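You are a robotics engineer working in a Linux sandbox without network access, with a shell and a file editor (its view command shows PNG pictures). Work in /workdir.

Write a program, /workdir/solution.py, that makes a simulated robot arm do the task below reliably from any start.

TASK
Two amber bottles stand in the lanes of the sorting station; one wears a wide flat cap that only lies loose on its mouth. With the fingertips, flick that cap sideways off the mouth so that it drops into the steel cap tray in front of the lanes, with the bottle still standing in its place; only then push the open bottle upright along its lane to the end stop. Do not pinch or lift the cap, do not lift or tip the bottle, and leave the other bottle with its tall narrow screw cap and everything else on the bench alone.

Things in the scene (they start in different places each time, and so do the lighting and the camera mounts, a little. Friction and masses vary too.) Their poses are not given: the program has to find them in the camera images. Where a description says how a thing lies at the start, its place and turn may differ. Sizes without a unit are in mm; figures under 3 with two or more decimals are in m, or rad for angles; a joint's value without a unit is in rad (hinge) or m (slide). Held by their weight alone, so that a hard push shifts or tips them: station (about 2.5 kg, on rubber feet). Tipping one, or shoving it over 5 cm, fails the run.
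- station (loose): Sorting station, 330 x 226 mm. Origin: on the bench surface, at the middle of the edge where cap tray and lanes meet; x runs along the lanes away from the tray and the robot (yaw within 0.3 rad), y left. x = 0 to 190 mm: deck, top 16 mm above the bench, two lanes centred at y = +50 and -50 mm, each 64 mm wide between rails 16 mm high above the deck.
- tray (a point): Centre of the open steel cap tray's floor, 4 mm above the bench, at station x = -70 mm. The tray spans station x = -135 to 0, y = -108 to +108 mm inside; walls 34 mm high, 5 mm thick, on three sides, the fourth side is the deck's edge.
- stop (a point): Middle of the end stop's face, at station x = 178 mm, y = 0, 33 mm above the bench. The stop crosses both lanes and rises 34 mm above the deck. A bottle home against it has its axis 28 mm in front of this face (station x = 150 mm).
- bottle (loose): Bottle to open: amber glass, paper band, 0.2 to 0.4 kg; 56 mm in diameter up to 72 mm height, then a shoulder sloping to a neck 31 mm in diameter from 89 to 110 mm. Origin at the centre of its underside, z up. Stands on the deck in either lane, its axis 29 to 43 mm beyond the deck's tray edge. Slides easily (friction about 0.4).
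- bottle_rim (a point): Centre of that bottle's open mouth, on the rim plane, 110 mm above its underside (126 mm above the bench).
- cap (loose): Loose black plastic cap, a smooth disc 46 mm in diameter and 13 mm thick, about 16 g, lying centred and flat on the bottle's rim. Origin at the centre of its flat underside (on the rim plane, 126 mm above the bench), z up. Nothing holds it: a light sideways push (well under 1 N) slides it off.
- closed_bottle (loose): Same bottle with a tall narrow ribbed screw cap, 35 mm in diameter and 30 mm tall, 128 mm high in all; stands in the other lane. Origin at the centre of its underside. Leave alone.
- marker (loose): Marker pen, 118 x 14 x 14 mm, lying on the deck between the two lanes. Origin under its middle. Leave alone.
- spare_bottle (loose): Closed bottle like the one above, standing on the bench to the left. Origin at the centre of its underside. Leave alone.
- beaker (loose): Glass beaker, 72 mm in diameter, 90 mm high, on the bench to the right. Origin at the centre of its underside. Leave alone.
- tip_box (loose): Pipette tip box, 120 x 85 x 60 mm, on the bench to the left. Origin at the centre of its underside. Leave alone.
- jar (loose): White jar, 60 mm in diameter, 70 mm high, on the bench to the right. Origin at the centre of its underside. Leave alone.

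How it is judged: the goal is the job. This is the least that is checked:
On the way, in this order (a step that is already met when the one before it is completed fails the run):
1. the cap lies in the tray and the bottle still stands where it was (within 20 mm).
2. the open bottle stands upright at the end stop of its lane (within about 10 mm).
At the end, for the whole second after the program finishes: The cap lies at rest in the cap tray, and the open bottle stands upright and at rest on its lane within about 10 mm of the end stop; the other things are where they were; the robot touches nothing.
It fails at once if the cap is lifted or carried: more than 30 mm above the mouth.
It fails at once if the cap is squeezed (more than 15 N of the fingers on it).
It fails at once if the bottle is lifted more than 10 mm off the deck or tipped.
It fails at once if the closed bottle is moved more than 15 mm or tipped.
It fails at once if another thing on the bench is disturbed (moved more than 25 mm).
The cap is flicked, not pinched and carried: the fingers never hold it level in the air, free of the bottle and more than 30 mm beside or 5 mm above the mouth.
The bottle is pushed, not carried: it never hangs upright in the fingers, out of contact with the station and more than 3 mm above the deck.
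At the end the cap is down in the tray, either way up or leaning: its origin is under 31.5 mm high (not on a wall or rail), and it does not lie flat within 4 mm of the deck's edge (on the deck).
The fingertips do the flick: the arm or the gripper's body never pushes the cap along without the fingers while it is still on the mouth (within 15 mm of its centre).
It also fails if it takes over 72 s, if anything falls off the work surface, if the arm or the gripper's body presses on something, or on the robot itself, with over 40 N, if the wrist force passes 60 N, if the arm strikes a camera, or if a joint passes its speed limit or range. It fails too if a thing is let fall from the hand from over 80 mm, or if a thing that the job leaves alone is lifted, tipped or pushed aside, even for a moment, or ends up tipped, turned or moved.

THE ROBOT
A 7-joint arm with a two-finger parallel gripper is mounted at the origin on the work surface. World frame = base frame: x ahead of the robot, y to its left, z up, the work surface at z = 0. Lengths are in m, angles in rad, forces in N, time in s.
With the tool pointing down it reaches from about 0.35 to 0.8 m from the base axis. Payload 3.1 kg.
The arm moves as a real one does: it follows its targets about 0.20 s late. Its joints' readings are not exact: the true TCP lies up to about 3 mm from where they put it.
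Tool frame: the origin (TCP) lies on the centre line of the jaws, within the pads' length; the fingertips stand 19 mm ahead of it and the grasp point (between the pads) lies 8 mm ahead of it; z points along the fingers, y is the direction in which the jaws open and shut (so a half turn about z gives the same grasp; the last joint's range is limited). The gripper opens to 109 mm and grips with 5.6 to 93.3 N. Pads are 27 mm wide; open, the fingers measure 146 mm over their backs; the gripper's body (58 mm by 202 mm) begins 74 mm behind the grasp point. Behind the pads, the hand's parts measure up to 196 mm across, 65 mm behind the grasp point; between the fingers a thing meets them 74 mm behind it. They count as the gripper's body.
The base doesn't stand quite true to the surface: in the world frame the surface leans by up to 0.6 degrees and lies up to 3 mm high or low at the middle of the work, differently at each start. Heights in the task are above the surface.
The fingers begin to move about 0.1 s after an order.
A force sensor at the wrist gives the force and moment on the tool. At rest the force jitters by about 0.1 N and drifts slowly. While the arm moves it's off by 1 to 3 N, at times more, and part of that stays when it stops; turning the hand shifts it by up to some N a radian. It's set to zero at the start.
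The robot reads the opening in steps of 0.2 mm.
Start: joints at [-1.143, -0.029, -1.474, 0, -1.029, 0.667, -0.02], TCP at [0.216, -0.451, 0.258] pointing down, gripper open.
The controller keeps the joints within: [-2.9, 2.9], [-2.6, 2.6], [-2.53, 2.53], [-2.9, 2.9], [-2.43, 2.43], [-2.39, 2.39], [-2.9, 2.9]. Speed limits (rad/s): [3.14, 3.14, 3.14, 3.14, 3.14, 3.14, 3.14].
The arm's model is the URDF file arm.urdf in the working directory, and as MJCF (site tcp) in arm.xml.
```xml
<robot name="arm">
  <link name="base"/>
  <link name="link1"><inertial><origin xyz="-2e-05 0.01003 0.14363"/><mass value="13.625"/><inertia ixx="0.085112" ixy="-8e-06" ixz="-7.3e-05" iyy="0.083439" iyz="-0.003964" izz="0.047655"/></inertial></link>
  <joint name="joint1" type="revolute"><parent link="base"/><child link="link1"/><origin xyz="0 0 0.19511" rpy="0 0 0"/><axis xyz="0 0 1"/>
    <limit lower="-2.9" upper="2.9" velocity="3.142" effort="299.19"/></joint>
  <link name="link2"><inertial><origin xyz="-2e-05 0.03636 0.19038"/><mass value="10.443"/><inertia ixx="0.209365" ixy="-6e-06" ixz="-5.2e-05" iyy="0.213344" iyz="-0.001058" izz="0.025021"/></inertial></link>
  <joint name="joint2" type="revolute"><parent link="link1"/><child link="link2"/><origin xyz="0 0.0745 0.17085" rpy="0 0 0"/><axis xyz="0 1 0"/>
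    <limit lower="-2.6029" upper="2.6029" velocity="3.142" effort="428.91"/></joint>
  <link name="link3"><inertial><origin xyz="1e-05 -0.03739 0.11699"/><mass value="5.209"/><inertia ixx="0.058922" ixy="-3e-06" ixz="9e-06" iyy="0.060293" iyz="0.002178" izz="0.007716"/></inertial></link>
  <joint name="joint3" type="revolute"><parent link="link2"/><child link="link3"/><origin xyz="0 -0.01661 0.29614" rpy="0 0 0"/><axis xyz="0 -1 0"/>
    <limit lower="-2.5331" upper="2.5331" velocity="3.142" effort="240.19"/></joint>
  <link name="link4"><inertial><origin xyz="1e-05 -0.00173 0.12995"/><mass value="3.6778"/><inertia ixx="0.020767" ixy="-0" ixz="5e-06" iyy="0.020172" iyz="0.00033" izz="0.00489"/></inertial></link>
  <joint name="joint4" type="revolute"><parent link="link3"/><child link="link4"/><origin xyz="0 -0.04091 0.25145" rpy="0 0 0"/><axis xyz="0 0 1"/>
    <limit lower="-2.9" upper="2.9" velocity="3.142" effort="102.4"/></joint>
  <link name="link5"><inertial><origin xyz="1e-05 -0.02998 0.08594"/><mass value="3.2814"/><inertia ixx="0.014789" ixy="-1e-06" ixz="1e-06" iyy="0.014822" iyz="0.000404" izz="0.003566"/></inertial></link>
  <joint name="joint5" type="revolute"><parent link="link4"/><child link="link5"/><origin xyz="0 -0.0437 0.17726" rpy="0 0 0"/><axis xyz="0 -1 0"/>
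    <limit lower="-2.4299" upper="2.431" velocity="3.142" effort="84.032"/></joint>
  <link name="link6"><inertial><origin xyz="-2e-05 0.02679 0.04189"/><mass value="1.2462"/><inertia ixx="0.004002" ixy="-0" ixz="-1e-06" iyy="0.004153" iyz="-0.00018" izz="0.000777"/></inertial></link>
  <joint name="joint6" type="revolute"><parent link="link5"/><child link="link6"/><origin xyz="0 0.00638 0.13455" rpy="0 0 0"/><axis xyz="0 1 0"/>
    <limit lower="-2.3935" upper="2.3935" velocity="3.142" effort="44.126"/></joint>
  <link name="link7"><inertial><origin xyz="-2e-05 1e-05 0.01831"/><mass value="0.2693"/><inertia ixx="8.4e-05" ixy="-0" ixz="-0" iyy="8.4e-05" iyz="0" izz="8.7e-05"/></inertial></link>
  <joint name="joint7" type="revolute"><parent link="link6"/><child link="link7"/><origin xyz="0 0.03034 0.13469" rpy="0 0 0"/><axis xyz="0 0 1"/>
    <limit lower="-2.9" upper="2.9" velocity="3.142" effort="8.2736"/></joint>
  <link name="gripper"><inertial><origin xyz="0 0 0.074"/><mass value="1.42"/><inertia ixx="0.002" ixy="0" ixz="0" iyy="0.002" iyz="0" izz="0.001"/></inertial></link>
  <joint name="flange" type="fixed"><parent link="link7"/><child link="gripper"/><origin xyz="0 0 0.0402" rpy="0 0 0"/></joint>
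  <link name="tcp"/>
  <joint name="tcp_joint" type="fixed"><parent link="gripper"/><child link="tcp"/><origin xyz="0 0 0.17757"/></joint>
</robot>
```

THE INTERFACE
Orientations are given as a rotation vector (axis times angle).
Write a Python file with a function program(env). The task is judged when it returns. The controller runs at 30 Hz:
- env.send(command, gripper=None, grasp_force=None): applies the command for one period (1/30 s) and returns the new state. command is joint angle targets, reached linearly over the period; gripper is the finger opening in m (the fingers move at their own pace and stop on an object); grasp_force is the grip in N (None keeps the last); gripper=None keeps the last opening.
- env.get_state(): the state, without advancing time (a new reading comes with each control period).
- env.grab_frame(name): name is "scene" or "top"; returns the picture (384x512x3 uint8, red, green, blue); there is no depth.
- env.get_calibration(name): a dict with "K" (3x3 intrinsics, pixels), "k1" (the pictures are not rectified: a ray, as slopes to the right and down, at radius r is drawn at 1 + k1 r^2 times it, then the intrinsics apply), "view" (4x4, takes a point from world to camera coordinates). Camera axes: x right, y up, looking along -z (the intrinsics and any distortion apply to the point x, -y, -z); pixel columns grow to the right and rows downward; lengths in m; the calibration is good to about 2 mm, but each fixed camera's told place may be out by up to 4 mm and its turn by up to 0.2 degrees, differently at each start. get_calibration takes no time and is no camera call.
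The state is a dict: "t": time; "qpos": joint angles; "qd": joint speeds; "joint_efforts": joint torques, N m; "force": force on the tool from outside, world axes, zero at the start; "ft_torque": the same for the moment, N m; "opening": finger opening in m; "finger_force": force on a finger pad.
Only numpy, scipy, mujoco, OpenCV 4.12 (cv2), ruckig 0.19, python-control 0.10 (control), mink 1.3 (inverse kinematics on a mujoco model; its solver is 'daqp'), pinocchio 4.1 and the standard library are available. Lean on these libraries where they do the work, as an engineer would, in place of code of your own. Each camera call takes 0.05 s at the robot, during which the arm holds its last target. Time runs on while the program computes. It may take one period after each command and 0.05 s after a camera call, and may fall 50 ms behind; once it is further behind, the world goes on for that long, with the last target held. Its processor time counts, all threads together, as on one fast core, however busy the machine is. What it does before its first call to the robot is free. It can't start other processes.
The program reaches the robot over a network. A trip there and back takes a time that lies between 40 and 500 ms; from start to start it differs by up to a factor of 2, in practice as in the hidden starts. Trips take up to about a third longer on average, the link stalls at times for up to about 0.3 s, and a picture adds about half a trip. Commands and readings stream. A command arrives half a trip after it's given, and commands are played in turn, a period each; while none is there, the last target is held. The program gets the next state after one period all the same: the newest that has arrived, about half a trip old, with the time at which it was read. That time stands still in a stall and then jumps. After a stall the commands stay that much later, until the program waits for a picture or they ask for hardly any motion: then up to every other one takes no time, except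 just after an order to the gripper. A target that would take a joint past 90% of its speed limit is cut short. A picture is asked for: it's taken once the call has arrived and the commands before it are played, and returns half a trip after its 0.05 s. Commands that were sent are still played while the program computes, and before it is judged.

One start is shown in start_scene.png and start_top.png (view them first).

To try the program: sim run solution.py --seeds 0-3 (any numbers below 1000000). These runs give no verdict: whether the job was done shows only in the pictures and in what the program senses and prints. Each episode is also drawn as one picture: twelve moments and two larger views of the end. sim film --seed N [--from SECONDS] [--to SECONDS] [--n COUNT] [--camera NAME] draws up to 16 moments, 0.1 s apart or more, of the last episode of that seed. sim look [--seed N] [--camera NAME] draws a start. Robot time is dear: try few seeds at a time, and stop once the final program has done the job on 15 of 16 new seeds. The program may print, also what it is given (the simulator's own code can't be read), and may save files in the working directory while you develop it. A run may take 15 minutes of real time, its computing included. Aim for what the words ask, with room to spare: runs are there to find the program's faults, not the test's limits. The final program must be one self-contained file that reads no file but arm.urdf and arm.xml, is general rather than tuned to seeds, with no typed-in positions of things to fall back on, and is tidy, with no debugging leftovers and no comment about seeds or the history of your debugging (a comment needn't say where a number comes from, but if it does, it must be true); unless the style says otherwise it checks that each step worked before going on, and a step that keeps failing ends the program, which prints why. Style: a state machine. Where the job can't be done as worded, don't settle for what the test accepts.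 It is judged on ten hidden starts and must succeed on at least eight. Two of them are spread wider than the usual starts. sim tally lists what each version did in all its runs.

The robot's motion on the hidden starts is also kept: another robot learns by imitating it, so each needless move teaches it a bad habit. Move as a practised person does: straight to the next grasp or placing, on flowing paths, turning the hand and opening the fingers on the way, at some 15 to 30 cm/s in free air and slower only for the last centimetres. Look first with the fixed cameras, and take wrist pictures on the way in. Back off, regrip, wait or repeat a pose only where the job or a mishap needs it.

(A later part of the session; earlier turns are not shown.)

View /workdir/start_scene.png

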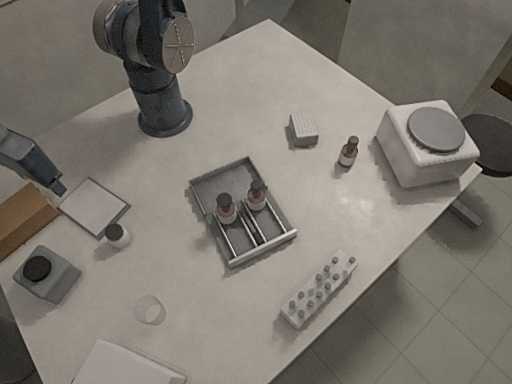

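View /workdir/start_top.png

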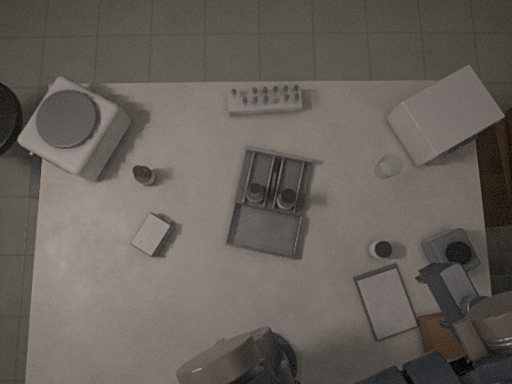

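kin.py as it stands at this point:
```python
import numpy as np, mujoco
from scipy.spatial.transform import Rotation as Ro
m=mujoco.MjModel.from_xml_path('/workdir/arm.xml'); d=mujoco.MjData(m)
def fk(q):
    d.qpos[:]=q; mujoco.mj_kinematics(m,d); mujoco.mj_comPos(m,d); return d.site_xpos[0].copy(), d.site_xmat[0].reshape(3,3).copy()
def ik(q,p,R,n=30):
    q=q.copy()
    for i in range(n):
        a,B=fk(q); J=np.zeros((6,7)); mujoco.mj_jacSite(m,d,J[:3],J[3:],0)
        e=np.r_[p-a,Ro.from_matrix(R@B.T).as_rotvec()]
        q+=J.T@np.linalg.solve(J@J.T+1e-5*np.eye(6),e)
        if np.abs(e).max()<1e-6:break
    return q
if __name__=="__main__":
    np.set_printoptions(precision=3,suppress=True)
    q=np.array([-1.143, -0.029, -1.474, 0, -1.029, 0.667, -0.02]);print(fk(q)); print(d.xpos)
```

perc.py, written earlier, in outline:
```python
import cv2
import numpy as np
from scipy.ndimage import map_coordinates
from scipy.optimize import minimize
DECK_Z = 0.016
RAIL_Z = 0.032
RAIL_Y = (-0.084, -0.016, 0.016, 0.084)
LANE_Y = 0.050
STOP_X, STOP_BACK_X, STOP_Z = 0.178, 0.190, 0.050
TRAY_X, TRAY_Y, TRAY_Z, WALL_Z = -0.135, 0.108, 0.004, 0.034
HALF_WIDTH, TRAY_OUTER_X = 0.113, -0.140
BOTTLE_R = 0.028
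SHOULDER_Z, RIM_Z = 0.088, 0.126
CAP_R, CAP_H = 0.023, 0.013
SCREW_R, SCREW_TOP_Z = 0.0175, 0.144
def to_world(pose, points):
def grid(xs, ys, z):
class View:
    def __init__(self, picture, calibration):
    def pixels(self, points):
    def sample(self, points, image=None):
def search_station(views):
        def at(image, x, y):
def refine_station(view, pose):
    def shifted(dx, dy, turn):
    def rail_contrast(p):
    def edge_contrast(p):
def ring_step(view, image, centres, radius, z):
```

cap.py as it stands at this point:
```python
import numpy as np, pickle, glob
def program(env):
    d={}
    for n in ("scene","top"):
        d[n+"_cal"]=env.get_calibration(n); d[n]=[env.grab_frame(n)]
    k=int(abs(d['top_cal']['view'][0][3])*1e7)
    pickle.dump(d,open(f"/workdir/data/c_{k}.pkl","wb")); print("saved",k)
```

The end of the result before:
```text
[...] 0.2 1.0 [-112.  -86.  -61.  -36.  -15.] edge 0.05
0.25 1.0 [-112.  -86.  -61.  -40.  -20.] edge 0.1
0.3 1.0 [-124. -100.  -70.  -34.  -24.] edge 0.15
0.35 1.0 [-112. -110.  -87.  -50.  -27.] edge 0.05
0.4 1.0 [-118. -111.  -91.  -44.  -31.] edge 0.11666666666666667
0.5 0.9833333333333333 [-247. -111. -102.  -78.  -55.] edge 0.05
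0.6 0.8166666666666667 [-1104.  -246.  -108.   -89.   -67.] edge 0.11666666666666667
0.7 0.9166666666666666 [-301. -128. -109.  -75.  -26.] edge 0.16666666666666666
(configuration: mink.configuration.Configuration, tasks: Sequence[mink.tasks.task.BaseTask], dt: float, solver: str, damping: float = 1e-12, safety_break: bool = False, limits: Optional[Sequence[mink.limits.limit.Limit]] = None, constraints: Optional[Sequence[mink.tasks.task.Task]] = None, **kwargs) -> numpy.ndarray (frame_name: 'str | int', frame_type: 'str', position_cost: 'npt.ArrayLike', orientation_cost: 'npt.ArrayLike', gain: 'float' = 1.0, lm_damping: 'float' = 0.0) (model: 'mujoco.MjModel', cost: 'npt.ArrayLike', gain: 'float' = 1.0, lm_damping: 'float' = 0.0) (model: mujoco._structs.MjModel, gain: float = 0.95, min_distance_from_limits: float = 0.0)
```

```bash
cd /workdir; cat > mot.py <<'E'

import mink, mujoco
from ruckig import InputParameter, Ruckig, Trajectory
from scipy.interpolate import BPoly
from scipy.spatial.transform import Rotation
PERIOD=1/30
TIP_AHEAD=0.019
FINGER_THICK=0.017
POINT_DOWN=Rotation.from_matrix([[0,1,0],[1,0,0],[0,0,-1]])
POSTURE=np.array([0,0,-1.5,0,-1.2,0.7,0])

class Arm:
    def __init__(self, env):
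        self.env=env
        self.model = mujoco.MjModel.from_xml_path("arm.xml")
        self.joints = mink.Configuration(self.model)
        self.reach = mink.FrameTask("tcp","site",1.0,0.3)
        self.posture = mink.PostureTask(self.model, cost=[0,0,0.002,0.004,0.002,0,0],gain=0.03)
        self.posture.set_target(POSTURE)
        self.limits=[mink.ConfigurationLimit(self.model,min_distance_from_limits=0.05)]
    def start(self, station):
        self.station=station
        self.heading=Rotation.from_rotvec([0,0,station[2]])
        self.state=self.env.get_state()
        self.joints.update(self.state["qpos"])
        T=self.joints.get_transform_frame_to_world("tcp","site")
        R=Rotation.from_matrix(T.rotation().as_matrix())
        tip=T.translation()+R.apply([0,0,TIP_AHEAD])
        self.pose=np.r_[self.heading.inv().apply(tip-[station[0],station[1],0]),(self.heading.inv()*R*POINT_DOWN.inv()).as_rotvec()]
        self.speed=0.
    def step(self,pose,opening):
        R=self.heading*Rotation.from_rotvec(pose[3:])*POINT_DOWN
        tcp=to_world(self.station,pose[:3])-R.apply([0,0,TIP_AHEAD])
        self.reach.set_target(mink.SE3.from_rotation_and_translation(mink.SO3.from_matrix(R.as_matrix()),tcp))
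        for _ in range(2):
            self.joints.integrate_inplace(mink.solve_ik(self.joints,[self.reach,self.posture],PERIOD,"daqp",damping=1e-6,limits=self.limits),PERIOD)
        self.pose=pose
        self.state=self.env.send(self.joints.q,gripper=opening,grasp_force=5.6)
    def glide(self,points,speed,end_speed=0.,accel=0.6,opening=0.012):
        curve=BPoly(np.array([self.pose,*points])[:,None,:],[0,1])
        u=np.linspace(0,1,200)
        arc=np.r_[0,np.cumsum(np.linalg.norm(np.diff(curve(u),axis=0)*[1,1,1,.1,.1,.1],axis=1))]
        inp=InputParameter(1); inp.current_position=[0.];inp.current_velocity=[self.speed];inp.target_position=[arc[-1]];inp.target_velocity=[end_speed]
        inp.max_velocity=[speed];inp.max_acceleration=[accel];inp.max_jerk=[10*accel]
        tr=Trajectory(1); Ruckig(1).calculate(inp,tr)
        for t in np.linspace(0,tr.duration,max(1,round(tr.duration/PERIOD))+1)[1:]:
            self.step(curve(np.interp(tr.at_time(t)[0][0],arc,u)),opening)
        self.speed=end_speed
LEAN=0.47
def job(env,arm,station,b,look):
    arm.start(station); bx,y=b[:2]; z=RIM_Z+.0062
    P=lambda x,z,l=0:np.array([x,y,z,0,-l,0])
    back=FINGER_THICK+.006
    wx=bx+CAP_R+back+.05
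    arm.glide([P(wx+.01,.27),P(wx+.01,.22),P(wx,z)],.3)
    arm.glide([P(bx+back-.02,z)],.28,.28,accel=1.5)
    arm.glide([P(-.04,z),P(-.07,z+.02)],.28,accel=1.)
    for i in range(8): arm.step(arm.pose,.012)
    look()
    Q=lambda x:P(x-BOTTLE_R-back*np.cos(LEAN),DECK_Z+.031-back*np.sin(LEAN),LEAN)
    arm.glide([P(-.07,.09,LEAN),Q(bx-.045),Q(bx-.008)],.2,.06)
    arm.glide([Q(.14)],.1,.01,accel=.3)
    arm.glide([Q(.156)],.01,0)
    for i in range(25): arm.step(arm.pose,.012)
    arm.glide([Q(.11),Q(.09)+[0,0,.06,0,0,0]],.15)
    look()
def proto(env):
    arm=Arm(env)
    V=[View(env.grab_frame(n),env.get_calibration(n)) for n in('scene','top')]
    pose,sc=search_station(V); F=[refine_station(v,pose)[0] for v in V]; best=[]
    for y in(.05,-.05):
        G=grid(np.arange(.02,.053,.001),np.arange(-.008,.0081,.001)+y,0.).reshape(-1,3)
        E=[sum(cap_evidence(v,to_world(p,G),R,z) for v,p in zip(V,F)) for R,z in((CAP_R,.139),(SCREW_R,.144))]
        best.append((E[0].max()-E[1].max(),G[E[0].argmax()]))
    b=max(best,key=lambda a:a[0])[1]; st=np.mean(F,0); print(st,b)
    job(env,arm,st,b,lambda:[env.grab_frame(n) for n in('scene','top')])
    return dict(station=st,b=b,F=F)
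E
cat > wrap.py <<'E'

_inner=globals().get('proto') or program
def program(env):
    import pickle
    class W:
        log=[];ims=[]
        def send(s,q,**k):
            r=env.send(q,**k); s.log.append((np.array(q),r)); return r
        def grab_frame(s,n):
            im=env.grab_frame(n); s.ims.append((n,im,len(s.log))); return im
        def get_state(s): return env.get_state()
        def get_calibration(s,n): return env.get_calibration(n)
    w=W(); out=None
    try: out=_inner(w)
    finally:
        cal={n:env.get_calibration(n) for n in('scene','top')}
        k=int(abs(cal['top']['view'][0][3])*1e7)
        extra=[(n,env.grab_frame(n)) for n in globals().get('_EXTRA',())]
        pickle.dump(dict(log=w.log,ims=w.ims,cal=cal,out=out,extra=extra),open(f'/workdir/data/c_{k}.pkl','wb')); print('saved',k)
E
cat > go.sh <<'E'
sim run $1 --seeds $2 | tee last.txt; awk '/^seed.*:/{s=$2; sub(":","",s)} /saved/{print "mv data/c_"$2".pkl data/r"s".pkl"}' last.txt | sh
E
cat perc.py mot.py wrap.py > dev.py
cat > off.py <<'E'
from dev import *
from kin import fk
np.set_printoptions(precision=2,suppress=True,linewidth=200)
class E:
    def __init__(s): s.q=[np.array([-1.143, -0.029, -1.474, 0, -1.029, 0.667, -0.02])]
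    def get_state(s): return {'qpos':s.q[-1]}
    def send(s,q,**k): s.q.append(q.copy()); return s.get_state()
for st in([.5,0,0],[.43,0,.3],[.43,-.2,.3],[.43,.2,-.35],[.6,.22,.3],[.6,-.22,-.3]):
  for y in(.05,-.05):
    e=E();a=Arm(e);PP=[];err=[];old=a.step
    def stp(p,o): old(p,o);PP.append(p);t,R=fk(a.joints.q);err.append(np.linalg.norm(t+R[:,2]*.019-to_world(st,p[:3])))
    a.step=stp
    job(e,a,np.array(st),[.036,y],lambda:0); q=np.array(e.q); PP=np.array(PP)
    n=np.hypot(PP[:,0]-.036,PP[:,1]+y)<.06
    print(st,y,len(q)/30,q.min(0),q.max(0),abs(np.diff(q,axis=0)).max()*30,max(err)*1000,PP[n,2].min() if n.any() else None)
E
python3 off.py
```

```text
[0.5, 0, 0] 0.05 10.233333333333333 [-1.14 -0.4  -2.21 -0.12 -1.41 -0.65 -0.02] [ 0.19  0.47 -1.08  0.   -0.96  0.7   1.83] 1.6537765374583997 0.0004323614521001594 0.2317458179661354
[0.5, 0, 0] -0.05 10.0 [-1.14 -0.4  -2.22 -0.   -1.41 -0.63 -0.02] [-0.09  0.47 -1.08  0.18 -0.96  0.71  1.48] 1.6336551194928444 0.0004777371552274762 None
[0.43, 0, 0.3] 0.05 10.166666666666666 [-1.14 -0.78 -2.48 -0.   -1.54 -0.65 -0.02] [ 0.14  0.23 -1.35  0.31 -1.03  0.67  1.41] 1.3604056079804432 0.0009827567100875155 0.23220365993791225
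[0.43, 0, 0.3] -0.05 9.966666666666667 [-1.14 -0.53 -2.34 -0.   -1.46 -0.53 -0.02] [-0.03  0.3  -1.28  0.46 -1.03  0.67  1.24] 1.3680619921950998 0.0009341324755365575 None
[0.43, -0.2, 0.3] 0.05 9.633333333333333 [-1.14 -0.4  -2.22 -0.   -1.43 -0.41 -0.02] [-0.22  0.25 -1.32  0.51 -1.03  0.67  1.05] 1.5062994533574332 0.0006798167836587469 0.23874988313443518
[0.43, -0.2, 0.3] -0.05 9.533333333333333 [-1.14 -0.1  -1.94 -0.   -1.35 -0.3  -0.03] [-0.36  0.4  -1.16  0.52 -0.99  0.68  0.91] 1.3318400559274834 0.00034616454902298245 None
[0.43, 0.2, -0.35] 0.05 10.533333333333333 [-1.14 -1.1  -2.48 -0.38 -2.37 -2.34 -0.31] [ 1.05  0.88 -1.18  2.49  0.76  1.66  2.85] 110.46299400025029 549.6330864686903 None
[0.43, 0.2, -0.35] -0.05 10.2 [-1.14 -0.75 -2.48 -0.49 -1.41 -0.41 -0.02] [ 0.85  0.23 -1.35  0.   -0.49  0.67  2.85] 13.475044037662133 6.570004916476313 None
[0.6, 0.22, 0.3] 0.05 11.066666666666666 [-1.14 -0.21 -1.81 -0.14 -1.23 -0.48 -0.02] [ 0.51  0.9  -0.55  0.   -0.61  1.1   1.85] 1.871246154830053 0.0008704400030627095 0.2243964720340717
[0.6, 0.22, 0.3] -0.05 10.866666666666667 [-1.14 -0.14 -1.83 -0.   -1.24 -0.5  -0.02] [ 0.26  0.89 -0.57  0.05 -0.62  1.08  1.54] 1.875348298640502 0.0008250380569575888 None
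[0.6, -0.22, -0.3] 0.05 10.0 [-1.14 -0.03 -1.83 -0.01 -1.24 -0.5  -0.02] [-0.28  0.89 -0.56  0.   -0.61  1.11  1.6 ] 1.878526858432854 0.000853693568963761 0.23360467300067228
[0.6, -0.22, -0.3] -0.05 9.8 [-1.14 -0.03 -1.81 -0.   -1.24 -0.47 -0.02] [-0.42  0.9  -0.53  0.17 -0.59  1.13  1.45] 1.8577002521972872 0.0009127344974648554 None
```

```bash
cd /workdir; sed -i 's/^POSTURE=.*/POSTURE=np.array([0,0,-1.3,0,-1.3,0.3,0])/; s/cost=\[0,0,0.002,0.004,0.002,0,0\]/cost=[0,0,0.006,0.003,0.003,0.002,0]/' mot.py; cat perc.py mot.py wrap.py > dev.py; sed -i 's/\[.6,.22,.3\]/[.47,.18,-.3],[.45,.26,-.35],[.43,.05,-.35],[.6,.22,.3]/' off.py; python3 off.py
```

```text
[0.5, 0, 0] 0.05 10.233333333333333 [-1.14 -0.17 -2.07 -0.14 -1.78 -1.02 -0.02] [ 0.2   0.47 -1.08  0.   -0.96  0.69  1.85] 2.0586297498095996 0.002998515802795949 0.2317458179661354
[0.5, 0, 0] -0.05 10.0 [-1.14 -0.17 -2.08 -0.   -1.78 -1.01 -0.02] [-0.09  0.47 -1.08  0.2  -0.95  0.7   1.48] 2.0462770914142463 0.0030336695894602928 None
[0.43, 0, 0.3] 0.05 10.166666666666666 [-1.14 -0.46 -2.34 -0.   -1.89 -1.   -0.02] [ 0.14  0.3  -1.26  0.37 -1.03  0.67  1.41] 1.6534557699234198 0.004721241360953371 0.23220365993791225
[0.43, 0, 0.3] -0.05 9.966666666666667 [-1.14 -0.26 -2.19 -0.   -1.84 -0.89 -0.02] [-0.03  0.34 -1.22  0.51 -1.03  0.67  1.24] 1.6157425037232076 0.0037563227545818357 None
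[0.43, -0.2, 0.3] 0.05 9.633333333333333 [-1.14 -0.16 -2.07 -0.   -1.82 -0.75 -0.02] [-0.22  0.3  -1.25  0.54 -1.03  0.67  1.05] 1.63643165023921 0.0029985262794352007 0.23874988313443518
[0.43, -0.2, 0.3] -0.05 9.533333333333333 [-1.14 -0.03 -1.79 -0.   -1.69 -0.57 -0.05] [-0.36  0.42 -1.14  0.52 -1.03  0.67  0.91] 1.3746617869541156 0.0029985615287727195 None
[0.43, 0.2, -0.35] 0.05 10.533333333333333 [-1.14 -1.19 -2.48 -0.39 -2.35 -2.31 -0.18] [ 1.12  1.31 -1.15  2.44  0.41  2.2   2.85] 133.38188699050022 449.6777791477473 None
[0.43, 0.2, -0.35] -0.05 10.2 [-1.14 -0.75 -2.48 -0.5  -1.8  -0.74 -0.02] [ 0.85  0.3  -1.27  0.   -0.49  0.67  2.85] 15.96289818186055 6.570068204638907 None
[0.47, 0.18, -0.3] 0.05 10.566666666666666 [-1.14 -0.61 -2.48 -0.57 -1.64 -0.52 -0.02] [ 0.94  0.48 -1.08  0.    0.86  1.45  2.85] 49.03640744042846 135.38852898701137 None
[0.47, 0.18, -0.3] -0.05 10.233333333333333 [-1.14 -0.41 -2.33 -0.49 -1.78 -0.75 -0.02] [ 0.8   0.38 -1.18  0.   -1.    0.67  2.85] 8.883116434422229 0.013351094097186267 None
[0.45, 0.26, -0.35] 0.05 10.733333333333333 [-1.14 -0.15 -1.51 -0.47 -2.38 -1.31 -0.02] [ 0.9   0.91 -0.98  0.   -0.93  0.71  2.85] 18.857233037595066 15.11468786446406 None
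[0.45, 0.26, -0.35] -0.05 10.4 [-1.14 -0.57 -2.48 -0.54 -1.7  -0.57 -0.02] [ 0.86  0.36 -1.2   0.    0.49  1.2   2.85] 34.721609425795904 69.67982957999718 None
[0.43, 0.05, -0.35] 0.05 10.133333333333333 [-1.14 -0.46 -2.35 -0.49 -1.8  -0.79 -0.02] [ 0.75  0.35 -1.21  0.   -1.03  0.67  2.85] 8.193335035327852 0.01255237630731788 None
[0.43, 0.05, -0.35] -0.05 9.8 [-1.14 -0.39 -2.31 -0.48 -1.87 -0.94 -0.02] [ 0.54  0.28 -1.28  0.   -1.03  0.67  2.73] 1.6358804403122829 0.0044737890625122 None
[0.6, 0.22, 0.3] 0.05 11.066666666666666 [-1.14 -0.09 -1.68 -0.14 -1.52 -0.74 -0.02] [ 0.51  0.85 -0.69  0.   -0.37  1.26  1.86] 2.389733663667715 0.004618778175986474 0.2243964720340717
[0.6, 0.22, 0.3] -0.05 10.866666666666667 [-1.14 -0.05 -1.7  -0.   -1.54 -0.76 -0.02] [ 0.26  0.84 -0.7   0.05 -0.38  1.25  1.54] 2.400764685289529 0.0043819265361277745 None
[0.6, -0.22, -0.3] 0.05 10.0 [-1.14 -0.03 -1.7  -0.01 -1.54 -0.76 -0.02] [-0.28  0.84 -0.7   0.   -0.37  1.27  1.6 ] 2.4032931061190226 0.004559469925469221 0.23360467300067228
[0.6, -0.22, -0.3] -0.05 9.8 [-1.14 -0.03 -1.68 -0.   -1.53 -0.73 -0.02] [-0.42  0.85 -0.68  0.17 -0.35  1.3   1.45] 2.37790703266068 0.004894261130564239 None
```

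```bash
cd /workdir; python3 - <<'E'
s=open('mot.py').read()
s=s.replace("*POINT_DOWN.inv()","*self.down.inv()").replace("pose[3:])*POINT_DOWN","pose[3:])*self.down")
s=s.replace("        self.state=self.env.get_state()\n","""        self.state=self.env.get_state()
        self.down=POINT_DOWN*Rotation.from_rotvec([0,0,np.pi*(np.arctan2(station[1],station[0])-station[2]>0.3)])
        self.rest=np.array(self.state['qpos'])
""")
s=s.replace("        for _ in range(2):","        self.rest+=0.03*(POSTURE-self.rest); self.posture.set_target(self.rest)\n        for _ in range(2):").replace("gain=0.03","gain=0.02")
open('mot.py','w').write(s)
E
cat perc.py mot.py wrap.py > dev.py; sed -i 's/\[.6,.22,.3\]/[.43,0,-.29],[.6,.22,.3]/; s/abs(np.diff(q,axis=0)).max()\*30/abs(np.diff(q,axis=0)).max(0)*30/; s/max(err)\*1000/round(max(err)*1000,2)/' off.py; python3 off.py
```

```text
[0.5, 0, 0] 0.05 10.233333333333333 [-1.14 -0.17 -2.07 -0.14 -1.77 -1.02 -0.02] [ 0.2   0.46 -1.12  0.   -0.89  0.75  1.85] [0.65 0.6  1.16 0.32 0.96 2.09 0.86] 0.0 0.23174581796613533
[0.5, 0, 0] -0.05 10.0 [-1.14 -0.17 -2.08 -0.   -1.77 -1.01 -0.02] [-0.09  0.45 -1.13  0.2  -0.87  0.77  1.48] [0.63 0.6  1.15 0.45 0.96 2.08 0.86] 0.0 None
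[0.43, 0, 0.3] 0.05 10.166666666666666 [-1.14 -0.45 -2.34 -0.   -1.89 -1.01 -0.02] [ 0.14  0.27 -1.31  0.37 -1.03  0.67  1.41] [0.83 0.77 1.23 0.82 0.85 1.69 1.34] 0.0 0.23220365993791225
[0.43, 0, 0.3] -0.05 9.966666666666667 [-1.14 -0.26 -2.18 -0.   -1.84 -0.89 -0.02] [-0.03  0.32 -1.27  0.51 -1.03  0.67  1.24] [1.05 0.58 1.08 0.98 0.85 1.66 1.59] 0.0 None
[0.43, -0.2, 0.3] 0.05 9.633333333333333 [-1.14 -0.17 -2.07 -0.   -1.82 -0.75 -0.02] [-0.22  0.27 -1.32  0.54 -1.03  0.67  1.05] [1.24 0.55 0.87 1.03 0.77 1.36 1.63] 0.0 0.23874988313443518
[0.43, -0.2, 0.3] -0.05 9.533333333333333 [-1.14 -0.03 -1.8  -0.   -1.68 -0.56 -0.05] [-0.36  0.39 -1.2   0.52 -0.91  0.74  0.91] [1.04 0.49 0.67 1.02 0.75 1.31 1.37] 0.0 None
[0.43, 0.2, -0.35] 0.05 10.633333333333333 [-1.14 -0.21 -1.76 -0.53 -1.66 -0.55 -0.9 ] [ 1.04  0.4  -1.18  0.   -1.01  0.67  0.05] [1.01 0.52 0.63 1.02 0.7  1.29 1.36] 0.0 None
[0.43, 0.2, -0.35] -0.05 10.333333333333334 [-1.14 -0.2  -2.04 -0.55 -1.8  -0.75 -1.04] [ 0.99  0.27 -1.31  0.   -1.03  0.67  0.03] [1.21 0.55 0.83 1.03 0.73 1.34 1.62] 0.0 None
[0.47, 0.18, -0.3] 0.05 10.666666666666666 [-1.14 -0.18 -1.77 -0.52 -1.65 -0.6  -0.99] [ 0.93  0.47 -1.1   0.   -0.9   0.73 -0.02] [0.93 0.53 0.73 0.98 0.79 1.53 1.31] 0.0 None
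[0.47, 0.18, -0.3] -0.05 10.366666666666667 [-1.14 -0.16 -2.02 -0.53 -1.78 -0.81 -1.13] [ 0.82  0.36 -1.22  0.   -1.03  0.67 -0.02] [1.03 0.52 0.92 0.99 0.81 1.6  1.52] 0.0 None
[0.45, 0.26, -0.35] 0.05 10.833333333333334 [-1.14 -0.22 -1.6  -0.51 -1.53 -0.38 -0.82] [ 1.07  0.49 -1.09  0.   -0.88  0.74  0.04] [0.91 0.56 0.54 1.   0.69 1.22 1.2 ] 0.0 None
[0.45, 0.26, -0.35] -0.05 10.533333333333333 [-1.14 -0.21 -1.87 -0.53 -1.72 -0.64 -0.95] [ 1.03  0.35 -1.23  0.   -1.03  0.67  0.05] [1.09 0.52 0.7  1.02 0.71 1.3  1.45] 0.0 None
[0.43, 0.05, -0.35] 0.05 10.233333333333333 [-1.14 -0.15 -2.08 -0.53 -1.8  -0.83 -1.15] [ 0.78  0.33 -1.26  0.   -1.03  0.67 -0.02] [1.07 0.54 0.95 1.   0.8  1.57 1.58] 0.0 None
[0.43, 0.05, -0.35] -0.05 9.966666666666667 [-1.14 -0.39 -2.31 -0.48 -1.88 -0.94 -1.32] [ 0.54  0.25 -1.33  0.   -1.03  0.67 -0.02] [1.07 0.63 1.14 0.97 0.82 1.61 1.64] 0.0 None
[0.43, 0, -0.29] 0.05 10.0 [-1.14 -0.25 -2.19 -0.49 -1.83 -0.93 -0.02] [ 0.6   0.32 -1.27  0.   -1.03  0.67  2.74] [0.95 0.59 1.09 0.97 0.85 1.71 1.54] 0.0 None
[0.43, 0, -0.29] -0.05 9.733333333333333 [-1.14 -0.45 -2.33 -0.3  -1.88 -1.04 -0.02] [ 0.18  0.27 -1.32  0.   -1.03  0.67  2.22] [0.64 0.76 1.23 0.7  0.87 1.74 1.1 ] 0.0 None
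[0.6, 0.22, 0.3] 0.05 11.066666666666666 [-1.14 -0.17 -1.69 -0.14 -1.52 -0.73 -0.02] [ 0.51  0.85 -0.7   0.   -0.34  1.28  1.86] [0.7  0.83 1.   0.28 1.24 2.38 0.74] 0.0 0.2243964720340717
[0.6, 0.22, 0.3] -0.05 10.866666666666667 [-1.14 -0.12 -1.7  -0.   -1.53 -0.75 -0.02] [ 0.26  0.83 -0.72  0.05 -0.36  1.27  1.54] [0.66 0.82 1.01 0.11 1.23 2.4  0.72] 0.0 None
[0.6, -0.22, -0.3] 0.05 10.0 [-1.14 -0.03 -1.71 -0.01 -1.52 -0.75 -0.02] [-0.28  0.83 -0.72  0.   -0.32  1.31  1.6 ] [0.57 0.83 1.01 0.03 1.24 2.4  0.95] 0.0 0.23360467300067228
[0.6, -0.22, -0.3] -0.05 9.8 [-1.14 -0.03 -1.69 -0.   -1.51 -0.72 -0.02] [-0.42  0.85 -0.7   0.17 -0.29  1.34  1.45] [0.54 0.84 0.99 0.35 1.25 2.37 0.96] 0.0 None
```

```bash
cd /workdir; sed -i 's/\[1,1,1,.1,.1,.1\]/[1,1,1,.3,.3,.1]/; s/station\[2\]>0.3/station[2]>0.2/' mot.py; cat perc.py mot.py wrap.py > dev.py; sh go.sh dev.py 1-2
cat > lg.py <<'E'
import pickle,sys,numpy as np,cv2
from kin import fk
from perc import *
np.set_printoptions(precision=1,suppress=True,linewidth=200)
D=pickle.load(open(f'data/r{sys.argv[1]}.pkl','rb')); st=D['out']['station']; c,s=np.cos(st[2]),np.sin(st[2]); R=np.array([[c,s,0],[-s,c,0],[0,0,1]])
def tip(q): p,M=fk(q); return R@(p+M[:,2]*.019-[st[0],st[1],0])*1000
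print(D['out']['b'])
for i,(q,s) in list(enumerate(D['log']))[int(sys.argv[2])::int(sys.argv[3])]: print(i,f"{s['t']:.2f}",tip(q),tip(s['qpos']),R@s['force'],round(s['opening']*1000,1),round(s['finger_force'],1))
E
cat > ims.py <<'E'
import pickle,sys,numpy as np,cv2
from perc import *
rows=[]
for k in sys.argv[1:]:
    D=pickle.load(open(f'data/r{k}.pkl','rb')); st=D['out']['station']; r=[]
    for n,im,i in D['ims'][2:6]:
        u,w=View(im,D['cal'][n]).pixels(to_world(st,[.0,0,.05])); 
        r.append(cv2.convertScaleAbs(cv2.resize(cv2.getRectSubPix(im,(150,150),(int(u)+.5,int(w)+.5)),None,fx=3,fy=3,interpolation=cv2.INTER_CUBIC),alpha=1.3))
    rows.append(np.hstack(r+[np.zeros((450,450,3),np.uint8)]*(4-len(r))))
cv2.imwrite('a.png',np.vstack(rows)[...,::-1])
E
python3 lg.py 1 80 3; python3 ims.py 1 2
```

View /workdir/a.png

```text
seed 1: ran (16.78 s, 0.23 s of it while the program computed)
  peaks (forces smoothed over 0.04 s; joint_speed as a share of its limit): {'wrist_N': 21.6, 'joint_speed': 0.35}
  printed:
    [0.50620327 0.03624779 0.2653626 ] [ 0.04  -0.052  0.   ]
    saved 299416
seed 2: ran (16.65 s, 0.23 s of it while the program computed)
  peaks (forces smoothed over 0.04 s; joint_speed as a share of its limit): {'wrist_N': 34.58, 'joint_speed': 0.39}
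  printed:
    [ 0.5343705  -0.0606846  -0.24801263] [ 0.036 -0.051  0.   ]
    saved 27934
seed 1 drawn, picture: /workdir/pics/film_23_1.png
seed 2 drawn, picture: /workdir/pics/film_23_2.png
2 run
[ 0.  -0.1  0. ]
80 4.24 [137.5 -52.1 146.3] [  17.7 -127.6  237.2] [-0.3 -0.4 -0.8] 12.0 0.0
83 4.36 [136.5 -52.  136.5] [  47.1 -109.6  232.8] [ 1.3 -1.   2.2] 12.0 0.0
86 4.44 [136.  -52.  132.5] [ 67.9 -96.7 228.1] [-0.6 -0.3  1.1] 12.0 0.0
89 4.55 [135.9 -52.  132.2] [ 94.3 -80.4 218.9] [ 2.3 -0.3  2. ] 12.0 0.0
92 4.62 [129.8 -52.  132.2] [111.  -69.8 208.8] [ 2.9 -0.1  1.3] 12.0 0.0
95 4.74 [109.3 -52.  132.2] [126.8 -56.5 185.3] [2.  1.1 0.1] 12.0 0.0
98 4.84 [ 81.  -52.  132.2] [132.4 -51.2 164.3] [ 1.2  1.2 -1.5] 12.0 0.0
101 4.95 [ 52.5 -52.  132.2] [134.7 -49.8 148. ] [-0.9 -0.3 -1.1] 12.0 0.0
104 5.06 [ 24.2 -52.  132.5] [134.1 -49.5 136.8] [-1.2  0.8 -1.6] 12.0 0.0
107 5.15 [ -4.  -52.  134.2] [134.7 -50.3 133.5] [-0.3 -0.  -0.6] 12.0 0.0
110 5.25 [-31.7 -52.  138.1] [135.8 -50.7 133.3] [ 1.2  0.6 -0. ] 12.0 0.0
113 5.34 [-54.3 -52.  144.4] [129.  -50.7 131.2] [ 0.8 -0.3 -0.8] 12.0 0.0
116 5.43 [-66.6 -52.  150.1] [113.1 -50.7 130.3] [ 1.3  0.1 -2.2] 12.0 0.0
119 5.56 [-69.9 -52.  152.2] [ 84.1 -51.4 132.1] [ 2.3 -0.6  0.6] 12.0 0.0
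122 5.65 [-70.  -52.  152.2] [ 59.9 -51.8 133.2] [ 1.5 -0.  -1.4] 12.0 0.0
125 5.70 [-70.  -52.  152.2] [ 46.1 -51.9 133.6] [-0.9  0.  -1.5] 12.0 0.0
128 5.83 [-70.  -52.  152.2] [  8.9 -52.1 135.6] [ 0.1  0.1 -0.5] 12.0 0.0
131 7.58 [-70.  -52.  151.8] [-70.  -52.  152.1] [-0.1  0.1 -0.2] 12.0 0.0
134 7.67 [-70.  -52.  149.4] [-70.  -52.  152.1] [ 0.   0.2 -0.3] 12.0 0.0
137 7.75 [-69.9 -52.  144.5] [-70.  -52.  152.1] [-0.   0.1 -0.2] 12.0 0.0
140 7.88 [-69.7 -52.  136.8] [-70.  -52.  152.1] [ 0.1  0.2 -0.3] 12.0 0.0
143 7.98 [-69.1 -52.  127.5] [-70.  -52.  152.1] [-0.   0.1 -0.2] 12.0 0.0
146 8.08 [-68.1 -52.  117.4] [-70.  -52.  152.1] [-0.   0.2 -0.2] 12.0 0.0
149 8.18 [-66.6 -52.  106.5] [-69.7 -52.4 151.8] [0.3 0.3 0.3] 12.0 0.0
152 8.27 [-64.4 -52.   94.7] [-69.7 -52.9 150.1] [-0.3  0.1 -0.1] 12.0 0.0
155 8.35 [-60.9 -52.   81.6] [-69.7 -52.6 147.7] [-0.5  0.5  0.1] 12.0 0.0
158 8.46 [-55.5 -52.   67.4] [-69.5 -52.7 142.6] [ 0.3  0.2 -0.6] 12.0 0.0
161 8.55 [-46.7 -52.   52.6] [-69.5 -52.6 137.5] [-0.5  1.   0.2] 12.0 0.0
164 8.64 [-34.3 -52.   41.4] [-68.3 -52.8 130.8] [-0.6  0.4  0.2] 12.0 0.0
167 8.78 [-23.4 -52.   37.2] [-67.6 -52.5 118.2] [-0.3 -0.1 -0.1] 12.0 0.0
170 8.88 [-16.5 -52.   36.6] [-66.1 -52.5 107.6] [-1.1 -0.3  0.1] 12.0 0.0
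173 8.97 [-10.  -52.   36.6] [-63.9 -52.3  97. ] [-1.5 -0.4 -0.2] 12.0 0.0
176 9.07 [ -1.1 -52.   36.6] [-60.4 -52.2  84.4] [-1.2  0.  -0.5] 12.0 0.0
179 9.17 [  9.  -52.   36.6] [-54.8 -52.4  71.3] [-1.1 -0.   0. ] 12.0 0.0
182 9.27 [ 19.  -52.   36.6] [-48.1 -52.   56.7] [-1.6  0.7 -1.3] 12.0 0.0
185 9.36 [ 29.1 -52.   36.6] [-39.5 -52.4  46.2] [-1.4 -0.4 -1. ] 12.0 0.0
188 9.47 [ 39.1 -52.   36.6] [-28.8 -52.8  38.9] [-1.9  0.7 -1.8] 12.0 0.0
191 9.57 [ 49.2 -52.   36.6] [-18.3 -53.5  38.4] [-0.4  0.6  0.6] 12.0 0.0
194 9.68 [ 59.2 -52.   36.6] [ -9.9 -52.4  38.2] [-1.9 -0.9  1.2] 12.0 2.1
197 9.78 [ 69.3 -52.   36.6] [ -1.3 -52.2  37.6] [-1.9 -0.1  0.7] 12.0 0.2
200 9.88 [ 78.9 -52.   36.6] [  8.4 -52.2  37.3] [-1.1 -0.2  0.7] 12.0 0.2
203 9.98 [ 85.9 -52.   36.6] [ 18.8 -51.9  36.7] [-1.1  0.6 -0.4] 12.0 0.2
206 10.07 [ 90.  -52.   36.6] [ 27.7 -51.8  36.5] [-0.7  0.   0.2] 12.0 0.2
209 10.14 [ 91.5 -52.   36.6] [ 34.4 -51.8  36.4] [-0.7 -0.7  0.7] 12.0 0.2
212 10.25 [ 92.5 -52.   36.6] [ 45.1 -51.8  36.2] [-1.   0.1  0.7] 12.0 0.2
215 10.32 [ 93.5 -52.   36.6] [ 52.6 -51.8  36.2] [-0.8 -1.   0.2] 12.0 0.2
218 10.47 [ 94.5 -52.   36.6] [ 67.5 -51.8  36.1] [-0.6 -0.4 -0.8] 12.0 0.2
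221 10.57 [ 95.5 -52.   36.6] [ 76.7 -51.8  36.2] [-0.8  0.3 -1.2] 12.0 0.1
224 10.68 [ 96.5 -52.   36.6] [ 83.7 -51.8  36.2] [-1.3 -0.1 -0.5] 12.0 0.1
227 10.78 [ 97.5 -52.   36.6] [ 88.1 -51.7  36.2] [-0.6  1.  -0.7] 12.0 0.1
230 10.86 [ 98.5 -52.   36.6] [ 89.7 -51.8  36.2] [-1.2  0.6 -0.4] 12.0 0.2
233 10.97 [ 99.5 -52.   36.6] [ 91.5 -52.   36.3] [-1.2  0.4 -0.2] 12.0 0.2
236 11.07 [100.5 -52.   36.6] [ 93.1 -52.2  36.5] [-1.6  0.5 -0.3] 12.0 0.2
239 11.17 [101.5 -52.   36.6] [ 94.2 -52.2  36.5] [-1.2 -0.  -0.6] 12.0 0.2
242 11.27 [102.5 -52.   36.6] [ 95.1 -52.   36.5] [-1.4  0.1 -0.2] 12.0 0.2
245 11.36 [103.5 -52.   36.6] [ 96.1 -52.   36.5] [-1.1  0.2 -0.3] 12.0 0.2
248 11.47 [104.6 -52.   36.6] [ 97.3 -52.   36.5] [-1.2 -0.1 -0.6] 12.0 0.2
251 11.56 [105.6 -52.   36.6] [ 98.1 -52.   36.5] [-1.3  0.1 -0.5] 12.0 0.2
254 11.67 [106.6 -52.   36.6] [ 99.2 -52.   36.5] [-1.7 -0.1 -0.8] 12.0 0.2
257 11.78 [107.5 -52.   36.6] [100.4 -52.1  36.6] [-1.2  0.3 -0.8] 12.0 0.2
260 11.88 [107.5 -52.   36.6] [101.3 -52.   36.6] [-1.5  0.2 -0.2] 12.0 0.2
263 11.97 [107.5 -52.   36.6] [102.1 -51.9  36.6] [-1.1 -0.4 -0.2] 12.0 0.2
266 12.08 [107.5 -52.   36.6] [103.3 -51.9  36.6] [-1.1  0.  -0.6] 12.0 0.2
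269 12.13 [107.5 -52.   36.6] [103.5 -51.9  36.5] [-3.7 -0.3  1.8] 12.0 1.4
272 12.27 [107.5 -52.   36.6] [103.7 -51.8  36.3] [-9.9 -0.9  7.8] 12.0 4.6
275 12.38 [107.5 -52.   36.6] [103.8 -51.7  36.2] [-14.7  -1.7  12.5] 12.0 6.9
278 12.46 [107.5 -52.   36.6] [103.9 -51.7  36.2] [-16.9  -1.8  14.7] 12.0 8.0
281 12.57 [107.5 -52.   36.6] [104.5 -51.6  36.2] [-13.5  -0.7  12.4] 12.0 6.6
284 12.65 [107.5 -52.   36.6] [104.7 -51.6  36.2] [-14.2  -0.6  12.7] 12.0 6.7
287 12.78 [105.2 -52.   36.6] [104.7 -51.6  36.1] [-15.6  -0.7  13.9] 12.0 7.4
290 12.85 [ 97.4 -52.   37.3] [104.7 -51.5  36.1] [-15.2  -0.8  13.7] 12.0 7.2
293 12.98 [ 84.8 -52.   40.9] [104.7 -51.5  36.1] [-15.2  -0.9  13.5] 12.0 7.2
296 13.07 [ 71.9 -52.   48.3] [104.7 -51.5  36.1] [-15.3  -0.8  13.7] 12.0 7.2
299 13.18 [ 61.3 -52.   58.6] [104.7 -51.5  36.1] [-15.3  -0.9  13.6] 12.0 7.2
302 13.22 [ 52.8 -52.   70.8] [104.7 -51.5  36.1] [-15.3  -1.   13.5] 12.0 7.2
305 13.38 [ 46.5 -52.   83.5] [104.6 -51.6  36.2] [-12.2  -0.7  10.4] 12.0 5.9
308 13.47 [ 42.9 -52.   92.6] [103.8 -51.8  36.5] [ 0.5 -0.1 -0.4] 12.0 0.0
311 13.57 [ 41.6 -52.   96.3] [ 95.2 -51.4  37.7] [-0.3 -0.2 -0.3] 12.0 0.0
```

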